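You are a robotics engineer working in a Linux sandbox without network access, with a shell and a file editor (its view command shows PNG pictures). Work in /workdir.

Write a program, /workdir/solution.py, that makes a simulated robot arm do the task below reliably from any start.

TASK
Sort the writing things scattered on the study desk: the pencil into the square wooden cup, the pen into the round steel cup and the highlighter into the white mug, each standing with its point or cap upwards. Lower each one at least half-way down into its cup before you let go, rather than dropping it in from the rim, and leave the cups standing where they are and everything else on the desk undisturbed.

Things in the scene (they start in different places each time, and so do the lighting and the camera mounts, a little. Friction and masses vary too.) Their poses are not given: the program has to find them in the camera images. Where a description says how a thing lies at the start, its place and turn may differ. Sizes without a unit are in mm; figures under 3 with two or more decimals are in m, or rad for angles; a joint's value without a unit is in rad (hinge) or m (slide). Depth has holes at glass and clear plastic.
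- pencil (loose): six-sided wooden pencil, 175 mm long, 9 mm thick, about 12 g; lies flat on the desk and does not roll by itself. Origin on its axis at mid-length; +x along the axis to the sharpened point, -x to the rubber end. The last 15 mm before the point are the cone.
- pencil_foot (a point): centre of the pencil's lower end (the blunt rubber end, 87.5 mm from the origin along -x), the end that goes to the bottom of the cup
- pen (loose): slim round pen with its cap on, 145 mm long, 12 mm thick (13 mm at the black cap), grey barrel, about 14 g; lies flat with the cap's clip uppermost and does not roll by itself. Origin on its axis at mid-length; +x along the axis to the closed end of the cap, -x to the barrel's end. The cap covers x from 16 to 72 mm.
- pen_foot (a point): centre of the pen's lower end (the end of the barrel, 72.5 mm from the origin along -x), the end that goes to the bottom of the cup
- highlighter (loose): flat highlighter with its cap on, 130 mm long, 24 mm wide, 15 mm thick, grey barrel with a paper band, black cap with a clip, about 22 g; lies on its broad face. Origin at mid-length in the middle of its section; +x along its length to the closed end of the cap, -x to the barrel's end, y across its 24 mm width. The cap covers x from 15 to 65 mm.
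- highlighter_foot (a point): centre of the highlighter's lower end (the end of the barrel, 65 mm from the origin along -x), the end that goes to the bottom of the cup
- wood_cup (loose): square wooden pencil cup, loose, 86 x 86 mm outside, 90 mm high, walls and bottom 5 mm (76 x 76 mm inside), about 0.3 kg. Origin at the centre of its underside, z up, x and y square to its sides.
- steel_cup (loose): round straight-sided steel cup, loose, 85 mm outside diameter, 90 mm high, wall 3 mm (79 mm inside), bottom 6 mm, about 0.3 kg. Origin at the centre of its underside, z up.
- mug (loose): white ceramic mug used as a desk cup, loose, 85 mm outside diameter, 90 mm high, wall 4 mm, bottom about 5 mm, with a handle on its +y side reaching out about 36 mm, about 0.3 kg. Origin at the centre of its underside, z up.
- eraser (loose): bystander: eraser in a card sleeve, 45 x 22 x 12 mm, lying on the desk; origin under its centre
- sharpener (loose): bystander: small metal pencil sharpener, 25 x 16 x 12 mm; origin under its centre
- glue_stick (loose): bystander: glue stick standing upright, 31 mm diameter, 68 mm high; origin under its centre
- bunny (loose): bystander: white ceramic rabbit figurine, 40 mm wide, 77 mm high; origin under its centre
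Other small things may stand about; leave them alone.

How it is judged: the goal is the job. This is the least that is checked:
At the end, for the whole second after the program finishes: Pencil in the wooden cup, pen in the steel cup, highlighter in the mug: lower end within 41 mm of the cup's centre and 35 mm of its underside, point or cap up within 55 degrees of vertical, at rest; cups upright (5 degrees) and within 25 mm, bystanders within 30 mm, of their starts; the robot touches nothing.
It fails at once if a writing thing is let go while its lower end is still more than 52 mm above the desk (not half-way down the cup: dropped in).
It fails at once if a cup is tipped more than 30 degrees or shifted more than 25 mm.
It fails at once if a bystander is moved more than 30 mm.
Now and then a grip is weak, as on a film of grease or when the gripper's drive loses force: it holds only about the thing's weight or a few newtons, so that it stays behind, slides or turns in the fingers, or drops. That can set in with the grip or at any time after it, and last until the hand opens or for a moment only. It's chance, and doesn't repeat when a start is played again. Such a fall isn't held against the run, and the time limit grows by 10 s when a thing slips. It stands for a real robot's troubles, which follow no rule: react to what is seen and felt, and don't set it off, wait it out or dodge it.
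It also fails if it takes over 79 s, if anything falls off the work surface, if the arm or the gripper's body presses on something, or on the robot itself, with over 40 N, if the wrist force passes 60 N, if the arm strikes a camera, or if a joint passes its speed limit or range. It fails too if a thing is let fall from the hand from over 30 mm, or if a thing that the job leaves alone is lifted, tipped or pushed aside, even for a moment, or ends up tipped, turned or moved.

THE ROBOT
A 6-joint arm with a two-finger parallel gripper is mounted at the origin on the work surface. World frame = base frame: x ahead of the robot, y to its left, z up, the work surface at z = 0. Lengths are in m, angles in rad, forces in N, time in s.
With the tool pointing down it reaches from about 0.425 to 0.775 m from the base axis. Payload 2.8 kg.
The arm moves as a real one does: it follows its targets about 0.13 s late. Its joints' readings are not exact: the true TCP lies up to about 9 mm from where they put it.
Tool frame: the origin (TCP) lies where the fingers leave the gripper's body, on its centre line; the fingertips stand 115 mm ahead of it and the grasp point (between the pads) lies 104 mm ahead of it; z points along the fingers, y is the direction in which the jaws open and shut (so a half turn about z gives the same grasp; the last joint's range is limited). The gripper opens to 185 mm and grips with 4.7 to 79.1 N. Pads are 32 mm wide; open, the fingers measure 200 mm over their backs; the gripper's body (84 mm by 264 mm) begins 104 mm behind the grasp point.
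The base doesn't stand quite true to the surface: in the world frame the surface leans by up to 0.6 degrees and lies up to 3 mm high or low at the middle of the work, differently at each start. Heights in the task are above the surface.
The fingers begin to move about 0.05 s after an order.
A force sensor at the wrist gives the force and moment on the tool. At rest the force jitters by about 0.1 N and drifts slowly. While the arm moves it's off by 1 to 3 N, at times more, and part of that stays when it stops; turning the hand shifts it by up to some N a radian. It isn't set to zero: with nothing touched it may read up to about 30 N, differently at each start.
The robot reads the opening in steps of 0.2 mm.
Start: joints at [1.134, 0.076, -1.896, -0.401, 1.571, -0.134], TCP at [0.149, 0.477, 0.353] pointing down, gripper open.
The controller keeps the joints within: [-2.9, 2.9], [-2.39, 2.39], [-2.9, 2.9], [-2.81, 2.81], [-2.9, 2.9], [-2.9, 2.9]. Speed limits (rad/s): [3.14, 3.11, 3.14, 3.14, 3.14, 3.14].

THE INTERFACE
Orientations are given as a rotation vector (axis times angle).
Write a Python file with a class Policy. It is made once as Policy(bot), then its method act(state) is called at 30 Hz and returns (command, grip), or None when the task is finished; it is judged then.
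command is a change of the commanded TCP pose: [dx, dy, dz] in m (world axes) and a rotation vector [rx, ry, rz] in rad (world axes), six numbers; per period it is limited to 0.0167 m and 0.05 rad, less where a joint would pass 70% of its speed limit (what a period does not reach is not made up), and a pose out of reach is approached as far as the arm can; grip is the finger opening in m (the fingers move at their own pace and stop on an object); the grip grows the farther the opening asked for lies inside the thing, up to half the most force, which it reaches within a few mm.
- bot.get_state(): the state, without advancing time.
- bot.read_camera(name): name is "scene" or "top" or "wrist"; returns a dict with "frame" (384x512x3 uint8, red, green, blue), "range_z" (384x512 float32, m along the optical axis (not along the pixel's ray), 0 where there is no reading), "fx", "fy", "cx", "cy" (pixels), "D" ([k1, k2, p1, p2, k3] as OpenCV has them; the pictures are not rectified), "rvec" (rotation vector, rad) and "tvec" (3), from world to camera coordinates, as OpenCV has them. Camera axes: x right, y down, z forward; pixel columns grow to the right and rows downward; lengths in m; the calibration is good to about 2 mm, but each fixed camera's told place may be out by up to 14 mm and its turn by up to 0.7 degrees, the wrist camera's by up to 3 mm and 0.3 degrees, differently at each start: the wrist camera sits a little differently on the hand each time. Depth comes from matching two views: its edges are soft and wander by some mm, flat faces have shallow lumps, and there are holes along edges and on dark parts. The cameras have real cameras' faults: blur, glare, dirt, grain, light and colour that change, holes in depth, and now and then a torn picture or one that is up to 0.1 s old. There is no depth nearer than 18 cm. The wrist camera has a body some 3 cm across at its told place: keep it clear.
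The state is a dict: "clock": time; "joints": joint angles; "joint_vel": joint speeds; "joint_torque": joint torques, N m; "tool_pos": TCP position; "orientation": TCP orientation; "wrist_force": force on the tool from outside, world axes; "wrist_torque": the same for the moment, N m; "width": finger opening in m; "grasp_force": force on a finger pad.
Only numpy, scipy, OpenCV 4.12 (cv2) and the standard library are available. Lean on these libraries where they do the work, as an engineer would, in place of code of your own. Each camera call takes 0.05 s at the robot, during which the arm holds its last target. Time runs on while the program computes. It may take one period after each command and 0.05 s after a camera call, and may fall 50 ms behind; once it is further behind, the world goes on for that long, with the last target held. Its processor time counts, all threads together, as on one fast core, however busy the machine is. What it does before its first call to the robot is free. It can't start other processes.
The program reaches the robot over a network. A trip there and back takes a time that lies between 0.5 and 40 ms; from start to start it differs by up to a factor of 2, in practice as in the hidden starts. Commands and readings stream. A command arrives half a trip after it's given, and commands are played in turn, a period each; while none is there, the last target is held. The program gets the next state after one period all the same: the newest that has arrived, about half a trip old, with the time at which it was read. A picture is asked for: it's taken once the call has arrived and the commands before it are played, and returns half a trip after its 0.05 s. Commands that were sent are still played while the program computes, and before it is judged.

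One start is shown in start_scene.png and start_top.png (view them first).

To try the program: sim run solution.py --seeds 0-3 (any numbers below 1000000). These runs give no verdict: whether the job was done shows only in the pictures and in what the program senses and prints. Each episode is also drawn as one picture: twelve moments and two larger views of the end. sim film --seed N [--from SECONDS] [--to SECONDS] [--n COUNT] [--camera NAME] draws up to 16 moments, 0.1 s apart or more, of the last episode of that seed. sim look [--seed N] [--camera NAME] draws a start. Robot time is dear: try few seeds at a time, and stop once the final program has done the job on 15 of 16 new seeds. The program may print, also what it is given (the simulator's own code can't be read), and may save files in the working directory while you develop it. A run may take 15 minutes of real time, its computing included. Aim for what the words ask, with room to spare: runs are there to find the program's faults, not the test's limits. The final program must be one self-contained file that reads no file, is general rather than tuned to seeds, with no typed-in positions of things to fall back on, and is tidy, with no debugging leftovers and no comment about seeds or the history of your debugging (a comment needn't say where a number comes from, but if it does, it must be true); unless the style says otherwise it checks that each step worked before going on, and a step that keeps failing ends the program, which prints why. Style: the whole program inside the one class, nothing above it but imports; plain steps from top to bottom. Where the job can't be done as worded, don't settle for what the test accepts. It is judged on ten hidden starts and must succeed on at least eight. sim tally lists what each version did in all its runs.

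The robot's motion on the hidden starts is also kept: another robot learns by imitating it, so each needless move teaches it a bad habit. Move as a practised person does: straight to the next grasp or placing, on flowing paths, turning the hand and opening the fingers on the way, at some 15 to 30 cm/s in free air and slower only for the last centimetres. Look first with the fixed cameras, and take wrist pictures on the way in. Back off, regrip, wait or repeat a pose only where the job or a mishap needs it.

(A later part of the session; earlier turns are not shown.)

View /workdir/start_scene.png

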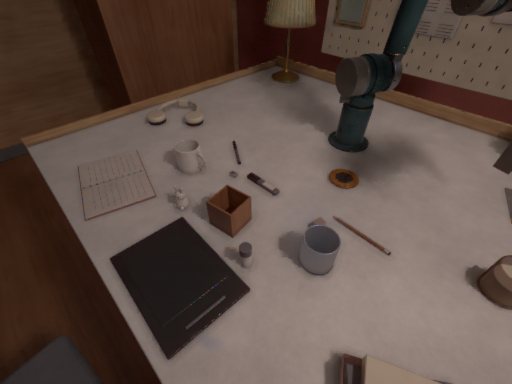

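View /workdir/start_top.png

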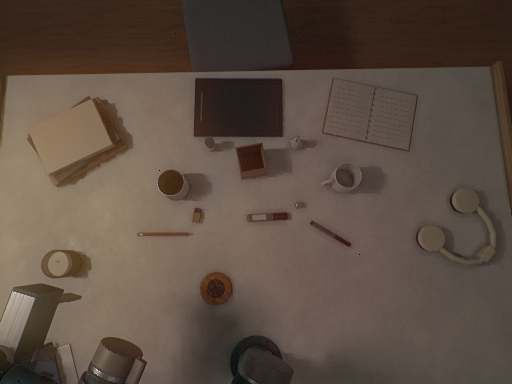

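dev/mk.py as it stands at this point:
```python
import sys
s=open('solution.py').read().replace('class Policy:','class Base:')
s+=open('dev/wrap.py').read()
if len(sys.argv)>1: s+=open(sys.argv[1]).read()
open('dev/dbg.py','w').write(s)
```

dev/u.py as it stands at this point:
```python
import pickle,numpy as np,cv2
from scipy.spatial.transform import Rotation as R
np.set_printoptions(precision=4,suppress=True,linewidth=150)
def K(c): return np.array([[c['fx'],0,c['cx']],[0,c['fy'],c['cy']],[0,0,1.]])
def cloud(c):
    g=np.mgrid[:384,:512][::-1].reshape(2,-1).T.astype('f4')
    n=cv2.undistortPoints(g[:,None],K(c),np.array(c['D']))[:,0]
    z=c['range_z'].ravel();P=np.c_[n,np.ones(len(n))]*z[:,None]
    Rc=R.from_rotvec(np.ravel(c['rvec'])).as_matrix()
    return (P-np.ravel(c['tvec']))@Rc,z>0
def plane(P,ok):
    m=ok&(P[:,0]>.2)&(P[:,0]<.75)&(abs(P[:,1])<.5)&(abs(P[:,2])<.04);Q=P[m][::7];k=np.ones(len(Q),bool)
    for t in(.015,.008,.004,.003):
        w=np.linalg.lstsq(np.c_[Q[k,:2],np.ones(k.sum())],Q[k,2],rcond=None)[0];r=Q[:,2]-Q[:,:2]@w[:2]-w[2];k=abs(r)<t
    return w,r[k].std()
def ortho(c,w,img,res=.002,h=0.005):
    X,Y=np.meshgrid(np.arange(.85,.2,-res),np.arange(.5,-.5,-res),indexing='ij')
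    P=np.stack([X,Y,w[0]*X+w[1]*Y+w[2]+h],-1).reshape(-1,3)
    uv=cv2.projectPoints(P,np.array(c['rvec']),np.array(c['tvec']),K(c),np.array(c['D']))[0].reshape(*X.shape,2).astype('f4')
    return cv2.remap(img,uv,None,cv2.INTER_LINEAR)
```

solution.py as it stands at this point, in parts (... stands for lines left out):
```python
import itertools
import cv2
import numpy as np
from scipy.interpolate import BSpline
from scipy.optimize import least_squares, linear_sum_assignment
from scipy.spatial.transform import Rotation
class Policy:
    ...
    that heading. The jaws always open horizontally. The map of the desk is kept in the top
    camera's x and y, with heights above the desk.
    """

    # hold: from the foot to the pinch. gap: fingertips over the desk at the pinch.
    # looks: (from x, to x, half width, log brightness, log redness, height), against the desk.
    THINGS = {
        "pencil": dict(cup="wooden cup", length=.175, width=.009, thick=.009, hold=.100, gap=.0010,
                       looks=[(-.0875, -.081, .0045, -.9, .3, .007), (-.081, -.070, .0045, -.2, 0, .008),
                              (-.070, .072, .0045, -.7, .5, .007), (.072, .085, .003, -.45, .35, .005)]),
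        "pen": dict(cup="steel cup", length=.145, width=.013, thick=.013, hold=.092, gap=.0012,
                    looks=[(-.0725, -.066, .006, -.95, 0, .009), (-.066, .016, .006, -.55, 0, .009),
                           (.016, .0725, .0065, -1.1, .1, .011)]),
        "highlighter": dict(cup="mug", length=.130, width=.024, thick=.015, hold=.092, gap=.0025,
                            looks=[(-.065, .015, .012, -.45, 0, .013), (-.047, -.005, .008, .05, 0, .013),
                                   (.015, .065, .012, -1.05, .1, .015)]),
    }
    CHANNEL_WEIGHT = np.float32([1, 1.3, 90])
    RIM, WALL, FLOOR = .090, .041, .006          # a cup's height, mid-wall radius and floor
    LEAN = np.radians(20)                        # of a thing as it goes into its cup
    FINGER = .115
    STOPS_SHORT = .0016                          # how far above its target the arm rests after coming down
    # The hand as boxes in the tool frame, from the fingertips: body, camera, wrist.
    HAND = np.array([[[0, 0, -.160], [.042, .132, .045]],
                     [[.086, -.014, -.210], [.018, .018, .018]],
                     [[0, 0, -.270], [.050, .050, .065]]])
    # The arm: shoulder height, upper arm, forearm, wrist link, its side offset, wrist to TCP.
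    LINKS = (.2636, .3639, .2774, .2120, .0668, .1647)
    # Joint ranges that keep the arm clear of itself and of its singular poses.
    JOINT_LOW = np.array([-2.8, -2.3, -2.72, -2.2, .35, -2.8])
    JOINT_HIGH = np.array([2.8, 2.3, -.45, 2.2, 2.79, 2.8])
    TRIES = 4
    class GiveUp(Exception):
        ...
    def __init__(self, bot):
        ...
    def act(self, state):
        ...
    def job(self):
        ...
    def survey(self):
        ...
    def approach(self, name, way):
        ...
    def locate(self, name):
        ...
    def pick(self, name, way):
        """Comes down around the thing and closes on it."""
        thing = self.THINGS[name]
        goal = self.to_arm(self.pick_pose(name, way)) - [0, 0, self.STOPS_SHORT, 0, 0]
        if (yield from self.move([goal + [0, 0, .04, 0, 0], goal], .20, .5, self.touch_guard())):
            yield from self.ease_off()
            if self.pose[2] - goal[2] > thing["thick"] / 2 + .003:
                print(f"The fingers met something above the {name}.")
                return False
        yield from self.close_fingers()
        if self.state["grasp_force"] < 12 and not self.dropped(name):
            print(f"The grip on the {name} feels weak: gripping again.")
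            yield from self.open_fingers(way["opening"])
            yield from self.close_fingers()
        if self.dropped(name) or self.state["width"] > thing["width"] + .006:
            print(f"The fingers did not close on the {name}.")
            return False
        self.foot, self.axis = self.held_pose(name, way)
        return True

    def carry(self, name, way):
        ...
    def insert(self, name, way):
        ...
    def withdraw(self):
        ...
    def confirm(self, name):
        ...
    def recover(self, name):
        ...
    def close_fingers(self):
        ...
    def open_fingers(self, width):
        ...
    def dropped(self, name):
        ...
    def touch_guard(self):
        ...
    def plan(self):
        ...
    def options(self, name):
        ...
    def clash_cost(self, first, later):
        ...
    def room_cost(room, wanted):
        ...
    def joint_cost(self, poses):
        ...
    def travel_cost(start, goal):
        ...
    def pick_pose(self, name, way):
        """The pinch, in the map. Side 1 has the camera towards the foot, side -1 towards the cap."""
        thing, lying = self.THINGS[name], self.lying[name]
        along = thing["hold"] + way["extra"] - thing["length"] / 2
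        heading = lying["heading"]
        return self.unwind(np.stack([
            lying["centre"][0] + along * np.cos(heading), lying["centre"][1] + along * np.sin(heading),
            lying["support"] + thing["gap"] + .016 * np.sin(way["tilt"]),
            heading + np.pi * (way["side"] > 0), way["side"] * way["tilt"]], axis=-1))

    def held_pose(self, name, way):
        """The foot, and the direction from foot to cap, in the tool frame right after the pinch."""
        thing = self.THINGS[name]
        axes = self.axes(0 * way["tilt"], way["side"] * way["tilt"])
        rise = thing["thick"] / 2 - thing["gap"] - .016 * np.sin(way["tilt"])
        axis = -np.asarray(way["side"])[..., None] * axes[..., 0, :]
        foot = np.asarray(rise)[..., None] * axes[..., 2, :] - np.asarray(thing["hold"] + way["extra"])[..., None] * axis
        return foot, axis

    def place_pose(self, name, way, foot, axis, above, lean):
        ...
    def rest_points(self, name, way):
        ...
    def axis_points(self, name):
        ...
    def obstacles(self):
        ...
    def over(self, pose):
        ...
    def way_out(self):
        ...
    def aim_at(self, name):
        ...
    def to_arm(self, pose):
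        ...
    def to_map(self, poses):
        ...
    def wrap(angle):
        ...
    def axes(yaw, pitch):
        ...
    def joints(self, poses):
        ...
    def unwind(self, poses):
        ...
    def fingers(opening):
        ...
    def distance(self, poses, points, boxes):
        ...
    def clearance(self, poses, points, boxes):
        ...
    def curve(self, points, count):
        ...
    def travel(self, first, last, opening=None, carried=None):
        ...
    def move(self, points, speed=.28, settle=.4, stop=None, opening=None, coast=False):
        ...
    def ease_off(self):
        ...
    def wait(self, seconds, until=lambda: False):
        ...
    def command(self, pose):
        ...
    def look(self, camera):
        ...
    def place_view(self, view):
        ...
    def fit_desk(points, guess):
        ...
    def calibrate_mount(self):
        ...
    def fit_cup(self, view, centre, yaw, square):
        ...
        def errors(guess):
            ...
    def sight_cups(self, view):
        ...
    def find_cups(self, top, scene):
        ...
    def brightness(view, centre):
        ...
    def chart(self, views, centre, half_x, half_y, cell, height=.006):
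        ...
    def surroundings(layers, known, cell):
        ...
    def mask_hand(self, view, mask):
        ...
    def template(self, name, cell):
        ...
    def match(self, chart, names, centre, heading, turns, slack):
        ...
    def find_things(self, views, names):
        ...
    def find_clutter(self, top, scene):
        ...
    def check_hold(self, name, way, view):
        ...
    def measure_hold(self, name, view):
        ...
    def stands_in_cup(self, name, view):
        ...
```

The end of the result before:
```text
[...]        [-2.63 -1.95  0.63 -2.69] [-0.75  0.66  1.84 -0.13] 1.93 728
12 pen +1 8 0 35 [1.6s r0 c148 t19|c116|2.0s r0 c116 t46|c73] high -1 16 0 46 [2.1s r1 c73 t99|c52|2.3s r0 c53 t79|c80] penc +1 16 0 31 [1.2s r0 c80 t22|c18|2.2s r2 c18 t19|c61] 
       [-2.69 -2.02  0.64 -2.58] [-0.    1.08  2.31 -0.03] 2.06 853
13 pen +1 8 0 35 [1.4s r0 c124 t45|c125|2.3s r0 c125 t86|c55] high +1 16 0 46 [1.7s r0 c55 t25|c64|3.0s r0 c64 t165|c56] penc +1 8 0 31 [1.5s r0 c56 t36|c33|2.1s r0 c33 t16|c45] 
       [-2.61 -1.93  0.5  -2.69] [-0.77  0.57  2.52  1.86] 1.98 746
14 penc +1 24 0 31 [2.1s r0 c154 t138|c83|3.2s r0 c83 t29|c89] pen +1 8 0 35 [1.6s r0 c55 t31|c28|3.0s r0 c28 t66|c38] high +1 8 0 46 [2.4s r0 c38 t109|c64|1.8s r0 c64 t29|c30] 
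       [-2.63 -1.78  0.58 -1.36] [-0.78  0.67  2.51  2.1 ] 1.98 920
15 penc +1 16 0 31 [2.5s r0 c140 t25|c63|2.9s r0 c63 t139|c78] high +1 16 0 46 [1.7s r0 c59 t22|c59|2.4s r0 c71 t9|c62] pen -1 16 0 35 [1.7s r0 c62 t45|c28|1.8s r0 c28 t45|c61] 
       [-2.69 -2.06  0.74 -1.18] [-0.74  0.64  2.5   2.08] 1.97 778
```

```bash
cd /workdir; python3 dev/mk.py; sim run dev/dbg.py --seeds 6,2,9,12,14 | grep -v -E "printed|Done"
```

```text
seed 6: ran (23.94 s, 0.55 s of it while the program computed)
  peaks (forces smoothed over 0.04 s; joint_speed as a share of its limit): {'wrist_N': 4.28, 'joint_speed': 0.62}
    tag 21127300
    0.00 plan highlighter -1.0 16 300 0.0 0.046
    2.08  loc there 0.84 [-10.877   4.352] [-0.013 -0.003  0.01 ] 2
    3.33  pick True w 23.7 F 39.4
    5.06  hold wrist True [-0. -0.  0.] 0.0 off [-7.502  1.074] [-7.306  0.883] 2 dz 0.0 w 23.7 F 39.4
    6.28 plan pen 1.0 16 60 0.0 0.035
    8.25  loc there 0.9 [-1.727  3.287] [-0.006  0.002  0.005] 4
    8.25  stands highlighter scene True
    9.58  pick True w 10.5 F 39.7
    11.72  hold wrist True [0.73  0.    2.363] 1.3 off [-0.444  5.63 ] [-0.588  4.742] 6 dz 0.0 w 10.4 F 39.5
    12.93 plan pencil -1.0 16 76 0.0 0.031
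    15.07  loc there 0.83 [-0.444  5.63 ] [-0.006  0.009  0.008] 7
    15.07  stands pen scene True
    16.41  pick True w 7.3 F 39.7
    18.34  hold wrist True [ 0. -0.  0.] 0.0 off [1.279 4.756] [-0.444  5.63 ] 7 dz 0.0 w 7.0 F 39.5
    20.62  stands pencil scene True
    22.48 PENCIL foot [ 3. 36.] lean 40
    slow [(0.0, 0.59)]
seed 2: ran (25.07 s, 0.53 s of it while the program computed)
  peaks (forces smoothed over 0.04 s; joint_speed as a share of its limit): {'wrist_N': 26.86, 'joint_speed': 0.61}
    tag 18955025
    0.00 plan pen 1.0 8 80 -0.012 0.035
    2.16  loc there 0.85 [7.331 5.432] [ 0.002  0.004 -0.002] 2
    3.42  pick True w 11.0 F 39.6
    6.62  hold wrist True [0.708 0.    0.738] 0.4 off [13.256  7.368] [13.296  7.398] 3 dz 0.0 w 11.4 F 16.2
    7.80 plan highlighter 1.0 16 80 0.0 0.046
    9.40  loc there 0.96 [11.031  4.858] [ 0.005  0.007 -0.004] 5
    9.40  stands pen scene True
    10.78  pick True w 23.7 F 39.5
    12.97  hold wrist True [ 1.491  0.    -2.421] 1.7 off [10.718  6.849] [10.644  6.879] 6 dz 0.0 w 23.7 F 39.5
    14.19 plan pencil 1.0 8 110 0.0 0.031
    15.82  loc there 0.85 [8.598 6.923] [ 0.003  0.006 -0.003] 7
    15.82  stands highlighter scene True
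    17.17  pick True w 8.2 F 39.6
    19.33  hold wrist True [-1.831  0.     0.264] 0.3 off [10.791  5.586] [9.95  8.959] 9 dz 0.0 w 8.2 F 39.5
    21.59  stands pencil scene True
    23.61 PENCIL foot [-3. 36.] lean 40
    slow [(0.0, 0.58)]
seed 9: ran (27.09 s, 0.52 s of it while the program computed)
  peaks (forces smoothed over 0.04 s; joint_speed as a share of its limit): {'wrist_N': 13.85, 'joint_speed': 0.63}
    tag 36369905
    0.00 plan highlighter 1.0 16 320 0.0 0.046
    3.41  loc there 0.96 [12.151  8.922] [-0.003 -0.003  0.001] 1
    4.67  pick True w 23.7 F 39.6
    7.00  hold wrist True [-1.434  0.    -1.888] 0.9 off [ 8.368 11.272] [ 8.317 11.303] 2 dz 0.0 w 23.7 F 39.5
    8.22 plan pen 1.0 8 280 0.0 0.035
    9.88  loc there 0.84 [9.539 8.129] [-0.008 -0.008  0.004] 3
    9.88  stands highlighter scene True
    11.19  pick True w 11.0 F 39.6
    13.56  hold wrist True [-0.315  0.     1.614] 1.0 off [10.228 14.473] [10.381 12.747] 5 dz 0.0 w 11.0 F 39.5
    14.78 plan pencil 1.0 16 190 0.0 0.031
    16.84  loc there 0.84 [16.063 11.163] [-0.012 -0.005  0.004] 6
    16.84  stands pen scene True
    18.15  pick True w 8.0 F 39.6
    20.45  hold wrist True [-0.598  0.    -1.885] 1.0 off [16.511 16.766] [16.627 17.014] 7 dz 0.0 w 7.8 F 39.5
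    22.74  stands pencil scene True
    25.62 PENCIL foot [-38.  -1.] lean 40
    slow [(0.0, 0.58)]
seed 12: ran (24.26 s, 0.52 s of it while the program computed)
  peaks (forces smoothed over 0.04 s; joint_speed as a share of its limit): {'wrist_N': 22.88, 'joint_speed': 0.62}
    tag 44937710
    0.00 plan pen 1.0 8 100 0.0 0.035
    2.27  loc there 0.86 [-3.872 12.309] [ 0.003 -0.005 -0.001] 1
    3.56  pick True w 11.0 F 39.6
    5.62  hold wrist True [0.726 0.    0.436] 0.2 off [ 0.85  16.195] [ 0.815 15.873] 4 dz 0.0 w 11.0 F 39.5
    6.85 plan highlighter -1.0 16 260 0.0 0.046
    8.85  loc there 0.88 [ 0.85  13.195] [ 0.004  0.002 -0.001] 5
    8.85  stands pen scene True
    10.18  pick True w 23.7 F 39.4
    12.45  hold wrist True [-0. -0.  0.] 0.0 off [ 0.794 15.847] [ 1.703 17.771] 7 dz 0.0 w 23.7 F 39.3
    13.68 plan pencil 1.0 16 86 0.0 0.031
    14.91  loc there 0.81 [ 1.131 14.385] [ 0.007 -0.004 -0.002] 9
    14.91  stands highlighter scene True
    16.24  pick True w 7.8 F 39.5
    18.41  hold wrist True [-1.053  0.     0.402] 0.4 off [ 1.007 13.759] [ 1.634 15.832] 11 dz 0.0 w 7.7 F 39.4
    20.70  stands pencil scene False
    20.70  stands pencil top True
    22.80 PENCIL foot [ 1. 36.] lean 39
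    slow [(0.0, 0.58)]
seed 14: ran (27.37 s, 0.49 s of it while the program computed)
  peaks (forces smoothed over 0.04 s; joint_speed as a share of its limit): {'wrist_N': 3.23, 'joint_speed': 0.63}
    tag 40736302
    0.00 plan pencil 1.0 24 267 0.0 0.031
    2.78  loc there 0.87 [-9.206 18.875] [ 0.001 -0.006 -0.   ] 2
    4.14  pick True w 7.5 F 39.6
    7.34  hold wrist True [-0.325  0.    -0.199] 0.0 off [ 0.063 22.738] [-1.237 21.938] 4 dz 0.0 w 7.2 F 39.5
    8.56 plan pen 1.0 8 300 0.0 0.035
    10.19  loc there 0.94 [ 1.851 17.634] [ 0.004 -0.003 -0.002] 6
    10.19  stands pencil scene True
    11.50  pick True w 10.9 F 39.6
    14.53  hold wrist True [-1.826  0.    11.218] 7.1 off [-10.535  19.75 ] [-11.201  20.355] 7 dz 0.0 w 10.4 F 39.5
    15.76 plan highlighter 1.0 8 80 0.0 0.046
    18.12  loc there 0.97 [-2.93  14.709] [ 0.003 -0.001 -0.001] 8
    18.12  stands pen scene True
    19.46  pick True w 23.7 F 39.4
    21.29  hold wrist True [-0.708  0.    -1.086] 0.6 off [-0.508 18.971] [-0.231 18.642] 9 dz 0.0 w 23.7 F 39.4
    23.55  stands highlighter scene True
    25.90 PENCIL foot [-38.   1.] lean 40
    slow [(0.0, 0.54)]
seed 2 drawn, picture: /workdir/pics/film_29_2.png
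seed 6 drawn, picture: /workdir/pics/film_29_6.png
seed 9 drawn, picture: /workdir/pics/film_29_9.png
seed 12 drawn, picture: /workdir/pics/film_29_12.png
seed 14 drawn, picture: /workdir/pics/film_29_14.png
5 run
```

```bash
cd /workdir; cat > dev/f.py <<'E'
import sys
from u import *
for tag in sys.argv[1:]:
    log,ev,info=pickle.load(open(f'data/run_{tag}.pkl','rb'));print(tag)
    F=np.array([l[0]['wrist_force'] for l in log]);from scipy.ndimage import median_filter
    D=F-median_filter(F,(61,1),mode='nearest');last=-9
    for i,(st,p,_) in enumerate(log):
        if np.linalg.norm(D[i])>4 or (1<st['grasp_force']<35 and i%4==0):
            z=st['tool_pos'][2]+R.from_rotvec(st['orientation']).apply([0,0,.115])[2]
            print('  %.2f z %.1f cmd %.1f w %.1f g %.1f'%(st['clock'],z*1e3,p[2]*1e3,st['width']*1e3,st['grasp_force']),np.round(D[i],1))
E
python3 dev/f.py 18955025 44937710 36369905 40736302
```

```text
18955025
  3.22 z 2.3 cmd 1.8 w 35.1 g 11.3 [-15.  -10.5  22.4]
  3.25 z 2.2 cmd 1.8 w 34.4 g 13.8 [-19.5 -14.3  26.5]
  3.28 z 2.6 cmd 1.8 w 31.1 g 1.5 [-1.  -0.4  3.4]
  3.68 z 7.7 cmd 39.5 w 11.4 g 16.2 [-0.2 -1.3 -1.4]
  3.82 z 31.2 cmd 67.5 w 11.4 g 16.2 [-0.7  0.9  0. ]
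  3.95 z 61.6 cmd 91.9 w 11.4 g 16.2 [0.6 0.8 0.8]
  4.08 z 87.4 cmd 114.0 w 11.4 g 16.2 [ 0.2 -0.8 -0.4]
  4.22 z 110.0 cmd 133.0 w 11.4 g 16.2 [ 0.   0.7 -0. ]
  4.35 z 129.8 cmd 148.1 w 11.4 g 16.2 [-0.9  0.2 -0.4]
  4.48 z 145.7 cmd 159.7 w 11.4 g 16.2 [-1.3  0.6  1.5]
  4.62 z 157.7 cmd 168.7 w 11.4 g 16.2 [ 0.5 -1.3  0.9]
  4.75 z 169.0 cmd 175.7 w 11.4 g 16.2 [ 0.7 -0.4  0.7]
  4.88 z 176.4 cmd 181.2 w 11.4 g 16.2 [ 1.  -0.9  0.8]
  5.02 z 182.0 cmd 185.5 w 11.4 g 16.2 [-0.7 -0.4 -0.9]
  5.15 z 186.5 cmd 188.8 w 11.4 g 16.2 [-0.7 -1.1 -0.6]
  5.28 z 190.0 cmd 191.3 w 11.4 g 16.2 [ 0.4 -0.   0.2]
  5.42 z 192.0 cmd 193.2 w 11.4 g 16.2 [-1.5  1.1 -0.3]
  5.55 z 193.7 cmd 194.6 w 11.4 g 16.2 [-0.8  0.4  0.4]
  5.68 z 195.3 cmd 195.6 w 11.4 g 16.2 [ 1.2 -0.1 -0.4]
  5.82 z 196.4 cmd 196.2 w 11.4 g 16.2 [ 0.4  0.1 -0.8]
  5.95 z 197.3 cmd 196.6 w 11.4 g 16.2 [-0.7 -0.1 -0.5]
  6.08 z 197.9 cmd 196.8 w 11.4 g 16.2 [-1.4 -0.4  0.3]
  6.22 z 198.4 cmd 196.9 w 11.4 g 16.2 [ 0.1 -0.1 -0.4]
  6.35 z 198.5 cmd 196.9 w 11.4 g 16.2 [-0.   2.2  0.1]
  6.48 z 196.5 cmd 196.9 w 11.4 g 16.2 [0.9 0.1 0.3]
  6.62 z 194.2 cmd 196.9 w 11.4 g 16.2 [-0.1 -1.6 -1.2]
  6.80 z 197.4 cmd 190.3 w 11.4 g 16.2 [0.8 0.5 0. ]
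  6.93 z 195.8 cmd 167.7 w 11.4 g 16.2 [ 0.1 -0.   2.5]
  7.07 z 176.8 cmd 141.3 w 11.4 g 16.2 [-0.2  0.4  0.9]
  7.20 z 149.2 cmd 115.5 w 11.4 g 16.2 [ 0.6 -0.3  0.4]
  7.33 z 121.1 cmd 96.0 w 11.4 g 16.2 [-0.8  0.4 -1. ]
  7.47 z 100.2 cmd 88.0 w 11.4 g 16.2 [ 0.  -0.3 -0.6]
  7.60 z 90.1 cmd 87.2 w 11.4 g 16.2 [-0.1  0.1 -0.3]
  8.40 z 148.5 cmd 146.8 w 25.4 g 0.0 [2.  2.9 2.2]
  14.76 z 154.3 cmd 161.2 w 37.7 g 0.0 [1.4 3.2 2.2]
  14.79 z 158.4 cmd 159.2 w 37.7 g 0.0 [0.3 3.  2.9]
44937710
  3.36 z 0.8 cmd 0.3 w 34.9 g 9.2 [-13.1  -7.7  18.7]
  3.39 z 0.7 cmd 0.3 w 34.2 g 10.9 [-15.2 -13.2  22.1]
  3.42 z 1.0 cmd 0.3 w 30.9 g 2.5 [ 3.9 -6.1  5.4]
  10.25 z 8.2 cmd 8.6 w 23.7 g 39.4 [-1.1 -0.   5.3]
  10.28 z 8.2 cmd 11.6 w 23.7 g 39.4 [-1.2  0.3  4.8]
  10.32 z 8.2 cmd 16.1 w 23.7 g 39.4 [-1.2  0.2  5.4]
  14.24 z 153.8 cmd 157.5 w 32.6 g 0.0 [ 4.2 -4.7  1.2]
  14.34 z 158.3 cmd 144.9 w 31.2 g 0.0 [ 0.3 -3.4  2.2]
  16.31 z 7.1 cmd 7.4 w 7.7 g 39.5 [-0.6 -0.1  4.4]
  16.34 z 7.1 cmd 10.4 w 7.7 g 39.5 [-0.6  0.1  4.6]
  16.38 z 7.1 cmd 14.9 w 7.7 g 39.5 [-0.5 -0.3  4.4]
36369905
  15.07 z 104.5 cmd 132.0 w 25.1 g 0.0 [-1.   2.7 -2.9]
  15.28 z 133.4 cmd 155.8 w 25.1 g 0.0 [ 3.7 -0.4 -1.8]
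  17.95 z 4.9 cmd 4.8 w 31.1 g 6.1 [-8.   7.7 11.9]
  17.98 z 4.9 cmd 4.8 w 30.4 g 6.4 [-8.4  8.4 12.3]
40736302
```

```bash
cd /workdir; cat > dev/g.py <<'E'
import sys
from u import *
for tag in sys.argv[1:]:
    log,ev,info=pickle.load(open(f'data/run_{tag}.pkl','rb'))
    Z=np.array([l[0]['tool_pos'][2]+R.from_rotvec(l[0]['orientation']).apply([0,0,.115])[2] for l in log]);C=np.array([l[1][2] for l in log])
    for i in range(9,len(log)-9):
        if C[i]<.025 and C[i]==C[i+1] and C[i-1]!=C[i]:
            print(tag,round(np.degrees(log[i][1][4])),np.round((Z[i-3:i+9]-C[i])*1e3,1),'cmd',np.round((C[i-7:i]-C[i])*1e3,1),np.round([l[0]['width']*1e3 for l in log[i+2:i+9]]))
E
python3 dev/g.py 21127300 18955025 44937710 36369905 40736302 55794561
```

```text
21127300 -16 [10.4  7.3  4.8  3.1  2.   1.4  1.2  1.2  1.4  1.5  1.5  1.6] cmd [7.3 4.7 2.8 1.5 0.6 0.2 0. ] [46. 45. 42. 37. 32. 26. 24.]
21127300 16 [12.8  9.7  7.4  5.5  4.2  3.3  2.8  2.5  2.3  2.3  2.2  2.1] cmd [7.1 4.6 2.7 1.4 0.6 0.2 0. ] [35. 34. 31. 26. 21. 15. 11.]
21127300 -16 [12.4  9.4  6.9  5.1  3.8  2.9  2.4  2.2  2.1  2.   2.   2. ] cmd [7.2 4.6 2.7 1.4 0.6 0.2 0. ] [31. 30. 27. 22. 17. 11.  7.]
18955025 8 [9.4 6.3 3.8 2.  0.9 0.4 0.4 0.8 1.  1.  1.1 1.2] cmd [7.4 4.8 2.8 1.5 0.6 0.2 0. ] [35. 34. 31. 26. 21. 15. 11.]
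18955025 16 [11.1  8.1  5.7  3.9  2.8  2.1  1.7  1.6  1.7  1.7  1.7  1.7] cmd [7.2 4.6 2.7 1.4 0.6 0.2 0. ] [46. 45. 42. 37. 32. 26. 24.]
18955025 8 [11.8  8.6  6.2  4.4  3.1  2.4  2.1  2.1  2.1  2.2  2.3  2.3] cmd [7.3 4.7 2.8 1.4 0.6 0.2 0. ] [31. 30. 27. 22. 17. 11.  8.]
44937710 8 [9.1 6.1 3.7 2.  0.8 0.4 0.4 0.7 0.9 1.  1.  1.1] cmd [7.1 4.6 2.7 1.4 0.6 0.2 0. ] [35. 34. 31. 26. 21. 15. 11.]
44937710 -16 [12.2  9.1  6.7  4.9  3.6  2.8  2.3  2.1  2.   2.   2.   1.9] cmd [7.2 4.7 2.8 1.4 0.6 0.2 0. ] [46. 45. 42. 37. 32. 26. 24.]
44937710 16 [12.2  9.2  6.8  5.   3.8  2.9  2.5  2.2  2.1  2.1  2.1  2. ] cmd [7.1 4.6 2.7 1.4 0.6 0.2 0. ] [31. 30. 27. 22. 17. 11.  8.]
36369905 16 [10.2  7.1  4.7  3.   1.8  1.2  1.1  1.2  1.4  1.6  1.7  1.8] cmd [7.2 4.7 2.8 1.4 0.6 0.2 0. ] [46. 45. 42. 37. 32. 26. 24.]
36369905 8 [10.1  6.9  4.4  2.6  1.4  0.9  0.7  0.9  1.1  1.3  1.4  1.4] cmd [7.5 4.8 2.9 1.5 0.6 0.2 0. ] [35. 34. 31. 26. 21. 15. 11.]
36369905 16 [9.  5.8 3.4 1.6 0.5 0.1 0.1 0.4 0.7 0.8 1.  1.2] cmd [7.4 4.8 2.8 1.5 0.6 0.2 0. ] [31. 30. 27. 22. 17. 11.  8.]
40736302 24 [11.6  8.5  6.   4.2  3.   2.3  1.9  1.8  1.8  1.9  1.9  1.9] cmd [7.3 4.8 2.8 1.5 0.6 0.2 0. ] [31. 30. 27. 22. 17. 11.  8.]
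40736302 8 [12.1  8.9  6.4  4.6  3.3  2.6  2.2  2.2  2.2  2.3  2.3  2.3] cmd [7.4 4.8 2.8 1.5 0.6 0.2 0. ] [35. 34. 31. 26. 21. 15. 11.]
40736302 8 [11.2  8.1  5.7  3.9  2.8  2.1  1.9  1.9  2.   2.1  2.2  2.2] cmd [7.2 4.6 2.7 1.4 0.6 0.2 0. ] [46. 45. 42. 37. 32. 26. 24.]
55794561 16 [11.2  8.   5.5  3.7  2.4  1.8  1.5  1.5  1.6  1.8  1.8  1.9] cmd [7.4 4.8 2.8 1.5 0.6 0.2 0. ] [35. 34. 31. 26. 21. 15. 10.]
55794561 24 [11.1  7.9  5.5  3.6  2.4  1.8  1.5  1.4  1.5  1.6  1.6  1.6] cmd [7.4 4.8 2.8 1.5 0.6 0.2 0. ] [31. 30. 27. 22. 17. 11.  7.]
55794561 16 [10.6  7.4  4.9  3.1  2.   1.4  1.2  1.3  1.5  1.6  1.6  1.7] cmd [7.3 4.7 2.8 1.4 0.6 0.2 0. ] [46. 45. 42. 37. 32. 26. 24.]
```

```bash
cd /workdir; python3 - <<'E'
s=open('solution.py').read()
s=s.replace("    STOPS_SHORT = .0016                          # how far above its target the arm rests after coming down\n","")
s=s.replace("    FINGER = .115\n","    FINGER, PAD_CORNER = .115, .014              # a finger's length; from its centre line to its corner\n")
s=s.replace(" - [0, 0, self.STOPS_SHORT, 0, 0]","").replace(".016 * np.sin","self.PAD_CORNER * np.sin")
s=s.replace("hold=.100, gap=.0010","hold=.100, gap=.0018").replace("hold=.092, gap=.0012","hold=.092, gap=.0023").replace("gap=.0025","gap=.0033")
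s=s.replace("    LEAN = np","    STOPS_SHORT = .0015                          # the arm comes to rest this far above a target it goes down to\n    LEAN = np")
s=s.replace("goal = self.to_arm(self.pick_pose(name, way))\n        if (yield","goal = self.to_arm(self.pick_pose(name, way)) - [0, 0, self.STOPS_SHORT, 0, 0]\n        if (yield")
s=s.replace("goal], .20, .5,","goal], .22, .65,")
open('solution.py','w').write(s)
E
python3 dev/mk.py; sim run dev/dbg.py --seeds 20-27 | grep -v -E "printed|Done|slow|drawn| stands .* True| pick True"
```

```text
seed 20: ran (26.37 s, 0.49 s of it while the program computed)
  peaks (forces smoothed over 0.04 s; joint_speed as a share of its limit): {'wrist_N': 4.24, 'joint_speed': 0.63}
    tag 47841980
    0.00 plan highlighter 1.0 16 60 0.0 0.046
    2.52  loc there 0.94 [-7.698 -4.897] [ 0.007 -0.009 -0.002] 2
    6.07  hold wrist True [ 0.084  0.    -0.458] 0.3 off [-0.06  -1.993] [-0.084 -1.843] 4 dz 0.0 w 23.7 F 39.5
    7.28 plan pen 1.0 8 240 0.0 0.035
    9.38  loc there 0.88 [  2.562 -10.063] [ 0.002 -0.003  0.   ] 6
    13.03  hold wrist True [0.024 0.    1.305] 0.8 off [ 3.324 -3.621] [ 2.216 -1.963] 8 dz 0.0 w 10.9 F 39.5
    14.24 plan pencil 1.0 0 290 -0.012 0.031
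    16.27  loc there 0.79 [-4.325 -3.579] [ 0.008 -0.007 -0.003] 9
    20.18  hold wrist True [1.012 0.    1.537] 1.0 off [-7.662 -2.028] [-8.744 -2.226] 10 dz 0.0 w 8.5 F 27.7
    24.92 PENCIL foot [ -0. -39.] lean 40
seed 21: ran (25.01 s, 0.53 s of it while the program computed)
  peaks (forces smoothed over 0.04 s; joint_speed as a share of its limit): {'wrist_N': 4.04, 'joint_speed': 0.62}
    tag 74516144
    0.00 plan highlighter -1.0 16 260 0.0 0.046
    2.05  loc there 0.82 [ 5.694 19.302] [-0.011 -0.004  0.007] 2
    5.13  hold wrist True [-0. -0.  0.] 0.0 off [ 6.489 15.253] [ 6.519 15.099] 2 dz 0.0 w 23.7 F 39.5
    6.35 plan pen 1.0 16 60 0.0 0.035
    8.25  loc there 0.95 [ 9.183 13.255] [-0.004 -0.004  0.004] 3
    11.82  hold wrist True [-1.218  0.     3.19 ] 2.1 off [13.588 16.457] [13.684 16.494] 4 dz 0.0 w 10.4 F 39.5
    13.04 plan pencil 1.0 24 158 0.0 0.031
    14.74  loc there 0.91 [12.661 13.604] [-0.002 -0.005  0.004] 5
    18.48  hold wrist True [-1.808  0.    -0.107] 0.4 off [12.215 18.057] [12.291 18.22 ] 6 dz 0.0 w 7.3 F 39.5
    23.55 PENCIL foot [-1. 36.] lean 39
seed 22: ran (26.08 s, 0.51 s of it while the program computed)
  peaks (forces smoothed over 0.04 s; joint_speed as a share of its limit): {'wrist_N': 2.76, 'joint_speed': 0.62}
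    tag 05964446
    0.00 plan highlighter 1.0 0 260 0.0 0.046
    2.20  loc there 0.93 [-9.604 -0.111] [-0.004 -0.002  0.001] 1
    6.33  hold wrist True [-1.059  0.    -1.933] 1.2 off [-7.355  6.921] [-7.337  7.054] 3 dz 0.0 w 23.7 F 39.5
    7.54 plan pencil 1.0 16 262 0.0 0.031
    9.38  loc there 0.86 [-1.609  2.1  ] [-0.009 -0.     0.003] 5
    12.62  hold wrist True [-1.411  0.    -1.283] 0.5 off [-4.178  2.847] [-4.427  3.682] 7 dz 0.0 w 7.7 F 39.5
    13.84 plan pen 1.0 16 300 0.0 0.035
    16.34  loc there 0.91 [-6.489 -0.712] [-0.01  -0.005  0.003] 9
    19.55  hold wrist True [-0.548  0.     1.821] 1.2 off [-8.618  1.007] [-8.824  0.957] 10 dz 0.0 w 10.5 F 39.5
    24.62 PENCIL foot [ -1. -38.] lean 39
seed 23: ran (34.29 s, 0.78 s of it while the program computed)
  peaks (forces smoothed over 0.04 s; joint_speed as a share of its limit): {'wrist_N': 3.96, 'joint_speed': 0.63}
    tag 22434209
    0.00 plan pen 1.0 16 80 0.0 0.035
    2.29  loc there 0.95 [-2.43  -2.312] [ 0.007 -0.007  0.   ] 1
    6.08  hold wrist True [0.173 0.    3.923] 2.3 off [ 1.015 -4.215] [ 1.045 -4.232] 2 dz 0.0 w 10.4 F 39.5
    7.30 plan pencil 1.0 16 92 0.0 0.031
    8.90  loc there 0.89 [ 0.359 -2.197] [ 0.004 -0.009  0.001] 3
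    12.33  hold wrist True [-1.352  0.     1.856] 1.2 off [-1.019 -0.413] [-1.08  -0.304] 4 dz 0.0 w 7.3 F 39.5
    13.56 plan highlighter -1.0 16 120 0.0 0.046
    15.96  loc there 0.89 [ 3.577 -4.27 ] [ 0.001 -0.     0.004] 6
    The highlighter slipped out of the fingers.
    18.89 plan highlighter -1.0 16 120 0.0 0.046
    19.88  loc there 0.9 [ 1.587 -2.743] [ 0.002 -0.001  0.004] 8
    The highlighter slipped out of the fingers.
    22.76 plan highlighter -1.0 16 120 0.0 0.046
    23.71  loc there 0.9 [ 1.884 -2.091] [ 0.001 -0.001  0.004] 10
    27.90  hold wrist True [-0. -0.  0.] 0.0 off [ 0.685 -3.548] [ 1.395 -5.6  ] 12 dz 0.0 w 23.7 F 39.5
    32.83 PENCIL foot [-4. 35.] lean 39
seed 24: ran (26.32 s, 0.51 s of it while the program computed)
  peaks (forces smoothed over 0.04 s; joint_speed as a share of its limit): {'wrist_N': 3.95, 'joint_speed': 0.63}
    tag 26672049
    0.00 plan pen 1.0 16 80 0.0 0.035
    2.63  loc there 0.93 [-17.213  18.873] [ 0.004  0.006 -0.002] 1
    6.68  hold wrist True [-1.726  0.     2.302] 1.7 off [-5.743 23.478] [-1.858 22.247] 3 dz 0.0 w 10.5 F 39.5
    7.90 plan highlighter 1.0 16 80 0.0 0.046
    10.23  loc there 0.95 [-6.828 14.054] [ 0.007  0.011 -0.002] 5
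    13.34  hold wrist True [ 0.936  0.    -3.306] 2.1 off [-1.115 20.735] [-1.194 20.028] 6 dz 0.0 w 23.7 F 39.5
    14.56 plan pencil 1.0 16 160 0.0 0.031
    16.12  loc there 0.92 [-7.056 19.9  ] [ 0.006  0.011 -0.002] 8
    19.87  hold wrist True [-1.851  0.    -1.544] 0.6 off [-13.019  26.565] [-9.02  26.356] 10 dz 0.0 w 7.7 F 39.5
    24.87 PENCIL foot [-36.  -4.] lean 39
seed 25: ran (24.54 s, 0.49 s of it while the program computed)
  peaks (forces smoothed over 0.04 s; joint_speed as a share of its limit): {'wrist_N': 3.23, 'joint_speed': 0.62}
    tag 51911636
    0.00 plan pen 1.0 16 280 0.0 0.035
    3.22  loc there 0.88 [-15.011   1.39 ] [-0.01  -0.005  0.005] 1
    6.34  hold wrist True [-0.141  0.     1.505] 0.9 off [-17.546   5.82 ] [-17.61    5.933] 2 dz 0.0 w 10.5 F 39.5
    7.56 plan highlighter 1.0 8 280 0.0 0.046
    9.43  loc there 0.94 [-11.333   1.358] [-0.007 -0.002  0.004] 4
    12.77  hold wrist True [-1.514  0.    -1.971] 1.1 off [-11.078   7.113] [-12.608   9.601] 5 dz 0.0 w 23.7 F 39.5
    13.98 plan pencil -1.0 24 105 0.0 0.031
    15.98  loc there 0.79 [-7.268  4.287] [0.    0.002 0.004] 7
    19.16  hold wrist True [-0. -0.  0.] 0.0 off [-3.571  6.06 ] [-3.073  6.12 ] 7 dz 0.0 w 7.2 F 39.5
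    21.48  stands pencil scene False
    23.08 PENCIL foot [ 3. 37.] lean 40
seed 26: ran (31.33 s, 0.63 s of it while the program computed)
  peaks (forces smoothed over 0.04 s; joint_speed as a share of its limit): {'wrist_N': 4.07, 'joint_speed': 0.63}
    tag 34557149
    0.00 plan highlighter 1.0 16 40 0.0 0.046
    3.62  loc there 0.92 [-16.971   8.485] [-0.001 -0.004 -0.002] 2
    7.17  hold wrist True [-0.059  0.    -2.182] 1.3 off [-12.085   7.681] [-11.964   7.583] 3 dz 0.0 w 23.7 F 39.4
    8.40 plan pen 1.0 16 260 0.0 0.035
    10.17  loc there 0.92 [-11.024   5.844] [-0.003 -0.004 -0.001] 5
    15.13  hold wrist True [1.269 0.    3.02 ] 1.6 off [-15.489  12.58 ] [-15.565  12.654] 6 dz 0.0 w 10.5 F 39.5
    16.32 plan pencil 1.0 8 280 0.0 0.031
    17.78  loc there 0.85 [-18.213   7.234] [-0.001 -0.003 -0.002] 8
    The pencil slipped out of the fingers.
    20.62 plan pencil 1.0 8 280 0.0 0.031
    21.55  loc there 0.89 [-16.543   8.848] [-0.001 -0.002 -0.002] 10
    25.33  hold wrist True [ 0.487  0.    -0.268] 0.2 off [-16.521  11.473] [-16.451  11.635] 12 dz 0.0 w 7.8 F 39.5
    29.88 PENCIL foot [ -2. -37.] lean 39
seed 27: ran (24.78 s, 0.49 s of it while the program computed)
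  peaks (forces smoothed over 0.04 s; joint_speed as a share of its limit): {'wrist_N': 4.66, 'joint_speed': 0.6}
    tag 83577717
    0.00 plan pen 1.0 16 100 0.0 0.035
    2.32  loc there 0.93 [0. 0.] [ 0.011  0.009 -0.004] 1
    5.97  hold wrist True [-1.61   0.     1.455] 1.2 off [8.286 1.802] [8.368 1.819] 2 dz 0.0 w 10.5 F 39.5
    7.19 plan highlighter 1.0 16 100 0.0 0.046
    9.19  loc there 0.96 [ 7.345 -2.848] [ 0.012  0.01  -0.003] 3
    12.32  hold wrist True [ 1.512  0.    -2.978] 2.0 off [9.138 4.647] [9.232 4.952] 4 dz 0.0 w 23.7 F 39.5
    13.55 plan pencil 1.0 16 116 0.0 0.031
    15.15  loc there 0.88 [9.917 1.385] [ 0.009  0.012 -0.003] 6
    18.85  hold wrist True [ 0.042  0.    -0.71 ] 0.4 off [4.57  0.623] [1.685 5.772] 9 dz 0.0 w 7.8 F 39.5
    23.32 PENCIL foot [-5. 36.] lean 40
8 run
```

```bash
cd /workdir; cat > dev/h.py <<'E'
import sys
from u import *
log,ev,info=pickle.load(open(f'data/run_{sys.argv[1]}.pkl','rb'))
for st,p,_ in log[::2]:
    if float(sys.argv[2])<st['clock']<float(sys.argv[3]):
        z=st['tool_pos'][2]+R.from_rotvec(st['orientation']).apply([0,0,.115])[2]
        print('  %.2f z %.1f cmd %.1f w %.1f g %.1f'%(st['clock'],z*1e3,p[2]*1e3,st['width']*1e3,st['grasp_force']),np.round(st['wrist_force'],1))
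E
python3 dev/h.py 22434209 17 18.2;echo; python3 dev/h.py 22434209 20.9 22;echo; python3 dev/h.py 34557149 18.8 19.9; echo; python3 dev/h.py 47841980 17.3 18.5; sim film --seed 23 --from 16.5 --to 26 --n 16 --camera wrist; sim film --seed 26 --from 11 --to 22 --n 16
```

View /workdir/pics/part_2_23.png

View /workdir/pics/part_3_26.png

```text
  17.02 z 16.4 cmd 10.7 w 45.9 g 0.0 [-18.    6.6  -2.6]
  17.09 z 14.1 cmd 10.7 w 45.9 g 0.0 [-18.3   6.5  -2.1]
  17.16 z 13.0 cmd 10.7 w 45.3 g 0.0 [-18.5   6.5  -2.1]
  17.23 z 12.7 cmd 10.7 w 37.1 g 0.0 [-18.2   6.4  -2. ]
  17.29 z 12.5 cmd 10.7 w 25.6 g 0.0 [-18.1   6.6  -1.7]
  17.36 z 12.5 cmd 11.4 w 23.5 g 39.6 [-18.6   7.1   1.4]
  17.43 z 12.5 cmd 16.0 w 23.5 g 39.6 [-18.6   7.3   2.1]
  17.49 z 12.5 cmd 26.7 w 23.5 g 39.5 [-16.8   5.3  -0.6]
  17.56 z 13.5 cmd 42.7 w 23.9 g 7.1 [-18.2   5.5  -3.8]
  17.62 z 20.0 cmd 60.4 w 24.0 g 1.4 [-18.    6.4  -3.7]
  17.69 z 33.4 cmd 77.5 w 19.2 g 0.0 [-19.6   6.3  -3.3]
  17.76 z 50.7 cmd 92.1 w 4.7 g 0.0 [-16.9   5.1  -3.6]
  17.82 z 68.6 cmd 100.0 w 1.2 g 0.0 [-19.    7.3  -1.7]
  17.89 z 85.4 cmd 101.7 w 0.5 g 0.0 [-17.9   6.7  -0.7]
  17.96 z 97.0 cmd 103.8 w 1.2 g 0.0 [-17.1   6.7   0.4]
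  18.02 z 101.7 cmd 111.0 w 9.4 g 0.0 [-17.3   7.   -1.1]
  18.09 z 102.8 cmd 124.0 w 20.9 g 0.0 [-17.4   6.4  -2.3]
  18.16 z 105.7 cmd 140.7 w 32.4 g 0.0 [-17.6   7.5  -4.6]

  20.93 z 13.5 cmd 10.6 w 45.9 g 0.0 [-17.9   6.6  -2.5]
  20.99 z 12.3 cmd 10.6 w 45.9 g 0.0 [-18.    6.4  -2.2]
  21.06 z 12.1 cmd 10.6 w 41.9 g 0.0 [-17.9   6.3  -1.8]
  21.12 z 12.1 cmd 10.6 w 31.6 g 0.0 [-18.1   6.3  -1.6]
  21.19 z 12.1 cmd 10.7 w 23.7 g 39.6 [-18.5   6.8  -0.5]
  21.26 z 12.1 cmd 12.9 w 23.7 g 39.5 [-18.5   6.6   0.8]
  21.32 z 12.1 cmd 20.5 w 23.7 g 39.5 [-18.5   7.    1. ]
  21.39 z 12.3 cmd 34.0 w 23.9 g 12.5 [-17.4   5.4  -3. ]
  21.46 z 15.7 cmd 51.3 w 24.0 g 1.8 [-18.1   6.8  -4.3]
  21.52 z 26.0 cmd 68.7 w 23.9 g 1.3 [-17.3   6.1  -4.5]
  21.59 z 41.7 cmd 85.3 w 9.0 g 0.0 [-19.4   4.7  -3.7]
  21.66 z 59.6 cmd 96.4 w 2.2 g 0.0 [-18.    4.   -2.4]
  21.73 z 77.0 cmd 101.2 w 0.5 g 0.0 [-18.    6.4  -1.3]
  21.79 z 91.4 cmd 101.8 w 0.5 g 0.0 [-16.9   7.   -0.8]
  21.86 z 99.7 cmd 106.3 w 4.5 g 0.0 [-17.7   6.8   0.7]
  21.93 z 102.3 cmd 116.4 w 14.9 g 0.0 [-17.7   5.7  -1.2]
  21.99 z 103.3 cmd 131.7 w 26.9 g 0.0 [-18.8   6.4  -4.1]

  18.82 z 3.5 cmd -0.9 w 31.1 g 0.0 [ 6.4 -3.4 -6.9]
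  18.89 z 1.5 cmd -0.9 w 31.1 g 0.0 [ 6.2 -3.4 -6.5]
  18.96 z 0.8 cmd -0.9 w 30.2 g 0.0 [ 5.9 -3.6 -6.1]
  19.02 z 0.8 cmd -0.9 w 22.0 g 0.0 [ 6. -3. -6.]
  19.09 z 0.8 cmd -0.9 w 10.7 g 0.0 [ 5.8 -3.1 -6.1]
  19.16 z 0.8 cmd -0.2 w 7.8 g 39.5 [ 5.9 -3.  -5.3]
  19.23 z 0.8 cmd 4.4 w 7.8 g 39.5 [ 5.6 -2.7 -4.7]
  19.29 z 0.8 cmd 15.1 w 7.8 g 39.5 [ 6.4 -3.3 -6.3]
  19.36 z 2.4 cmd 31.1 w 8.7 g 7.0 [ 5.6 -3.3 -8.5]
  19.43 z 9.3 cmd 49.1 w 8.9 g 1.2 [ 5.4 -3.3 -9.7]
  19.49 z 22.5 cmd 65.1 w 4.0 g 0.0 [ 5.1 -2.  -8.5]
  19.56 z 39.9 cmd 73.9 w 1.0 g 0.0 [ 5.7 -3.1 -5.7]
  19.62 z 56.8 cmd 75.7 w 0.5 g 0.0 [ 6.2 -2.9 -3.9]
  19.69 z 68.6 cmd 77.9 w 1.2 g 0.0 [ 5.8 -3.2 -3.4]
  19.76 z 73.8 cmd 85.1 w 9.4 g 0.0 [ 6.3 -3.8 -5.4]
  19.82 z 75.9 cmd 98.1 w 19.0 g 0.0 [ 6.5 -3.9 -7.8]
  19.89 z 80.6 cmd 114.8 w 22.0 g 0.0 [ 5.8 -4.  -8.6]

  17.35 z 4.9 cmd 1.0 w 31.1 g 0.0 [11.4 -7.1  2.5]
  17.42 z 3.6 cmd 1.0 w 31.1 g 0.0 [11.4 -6.7  2. ]
  17.48 z 3.2 cmd 1.0 w 26.9 g 0.0 [11.2 -6.4  2.6]
  17.55 z 3.1 cmd 1.0 w 16.5 g 0.0 [11.2 -6.6  2.8]
  17.62 z 3.0 cmd 1.1 w 8.3 g 39.6 [11.3 -6.2  4.4]
  17.68 z 3.0 cmd 3.3 w 8.2 g 39.6 [11.3 -5.9  6.2]
  17.75 z 3.0 cmd 10.8 w 8.2 g 39.6 [11.5 -5.8  5.8]
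  17.82 z 3.3 cmd 24.4 w 8.2 g 39.5 [11.6 -6.8  1.2]
  17.88 z 7.2 cmd 41.8 w 8.2 g 39.5 [11.9 -6.5 -0.7]
  17.95 z 17.0 cmd 59.8 w 8.2 g 39.5 [10.8 -6.2  0.6]
  18.02 z 32.6 cmd 77.5 w 8.2 g 39.5 [10.2 -8.2  1.1]
  18.08 z 51.0 cmd 94.8 w 8.2 g 39.5 [10.7 -8.4  2.9]
  18.15 z 69.7 cmd 111.4 w 8.2 g 39.5 [10.5 -7.5  3.9]
  18.22 z 87.6 cmd 126.9 w 8.2 g 39.5 [10.8 -7.5  3.2]
  18.28 z 104.6 cmd 141.0 w 8.2 g 39.5 [11.3 -7.8  2.5]
  18.35 z 120.5 cmd 153.1 w 8.2 g 39.5 [11.7 -6.7  2.7]
  18.42 z 134.5 cmd 163.3 w 8.2 g 39.5 [ 9.4 -7.1  0.9]
  18.48 z 148.0 cmd 171.8 w 8.3 g 31.3 [10.  -7.9  3.8]
picture: /workdir/pics/part_2_23.png
picture: /workdir/pics/part_3_26.png
```

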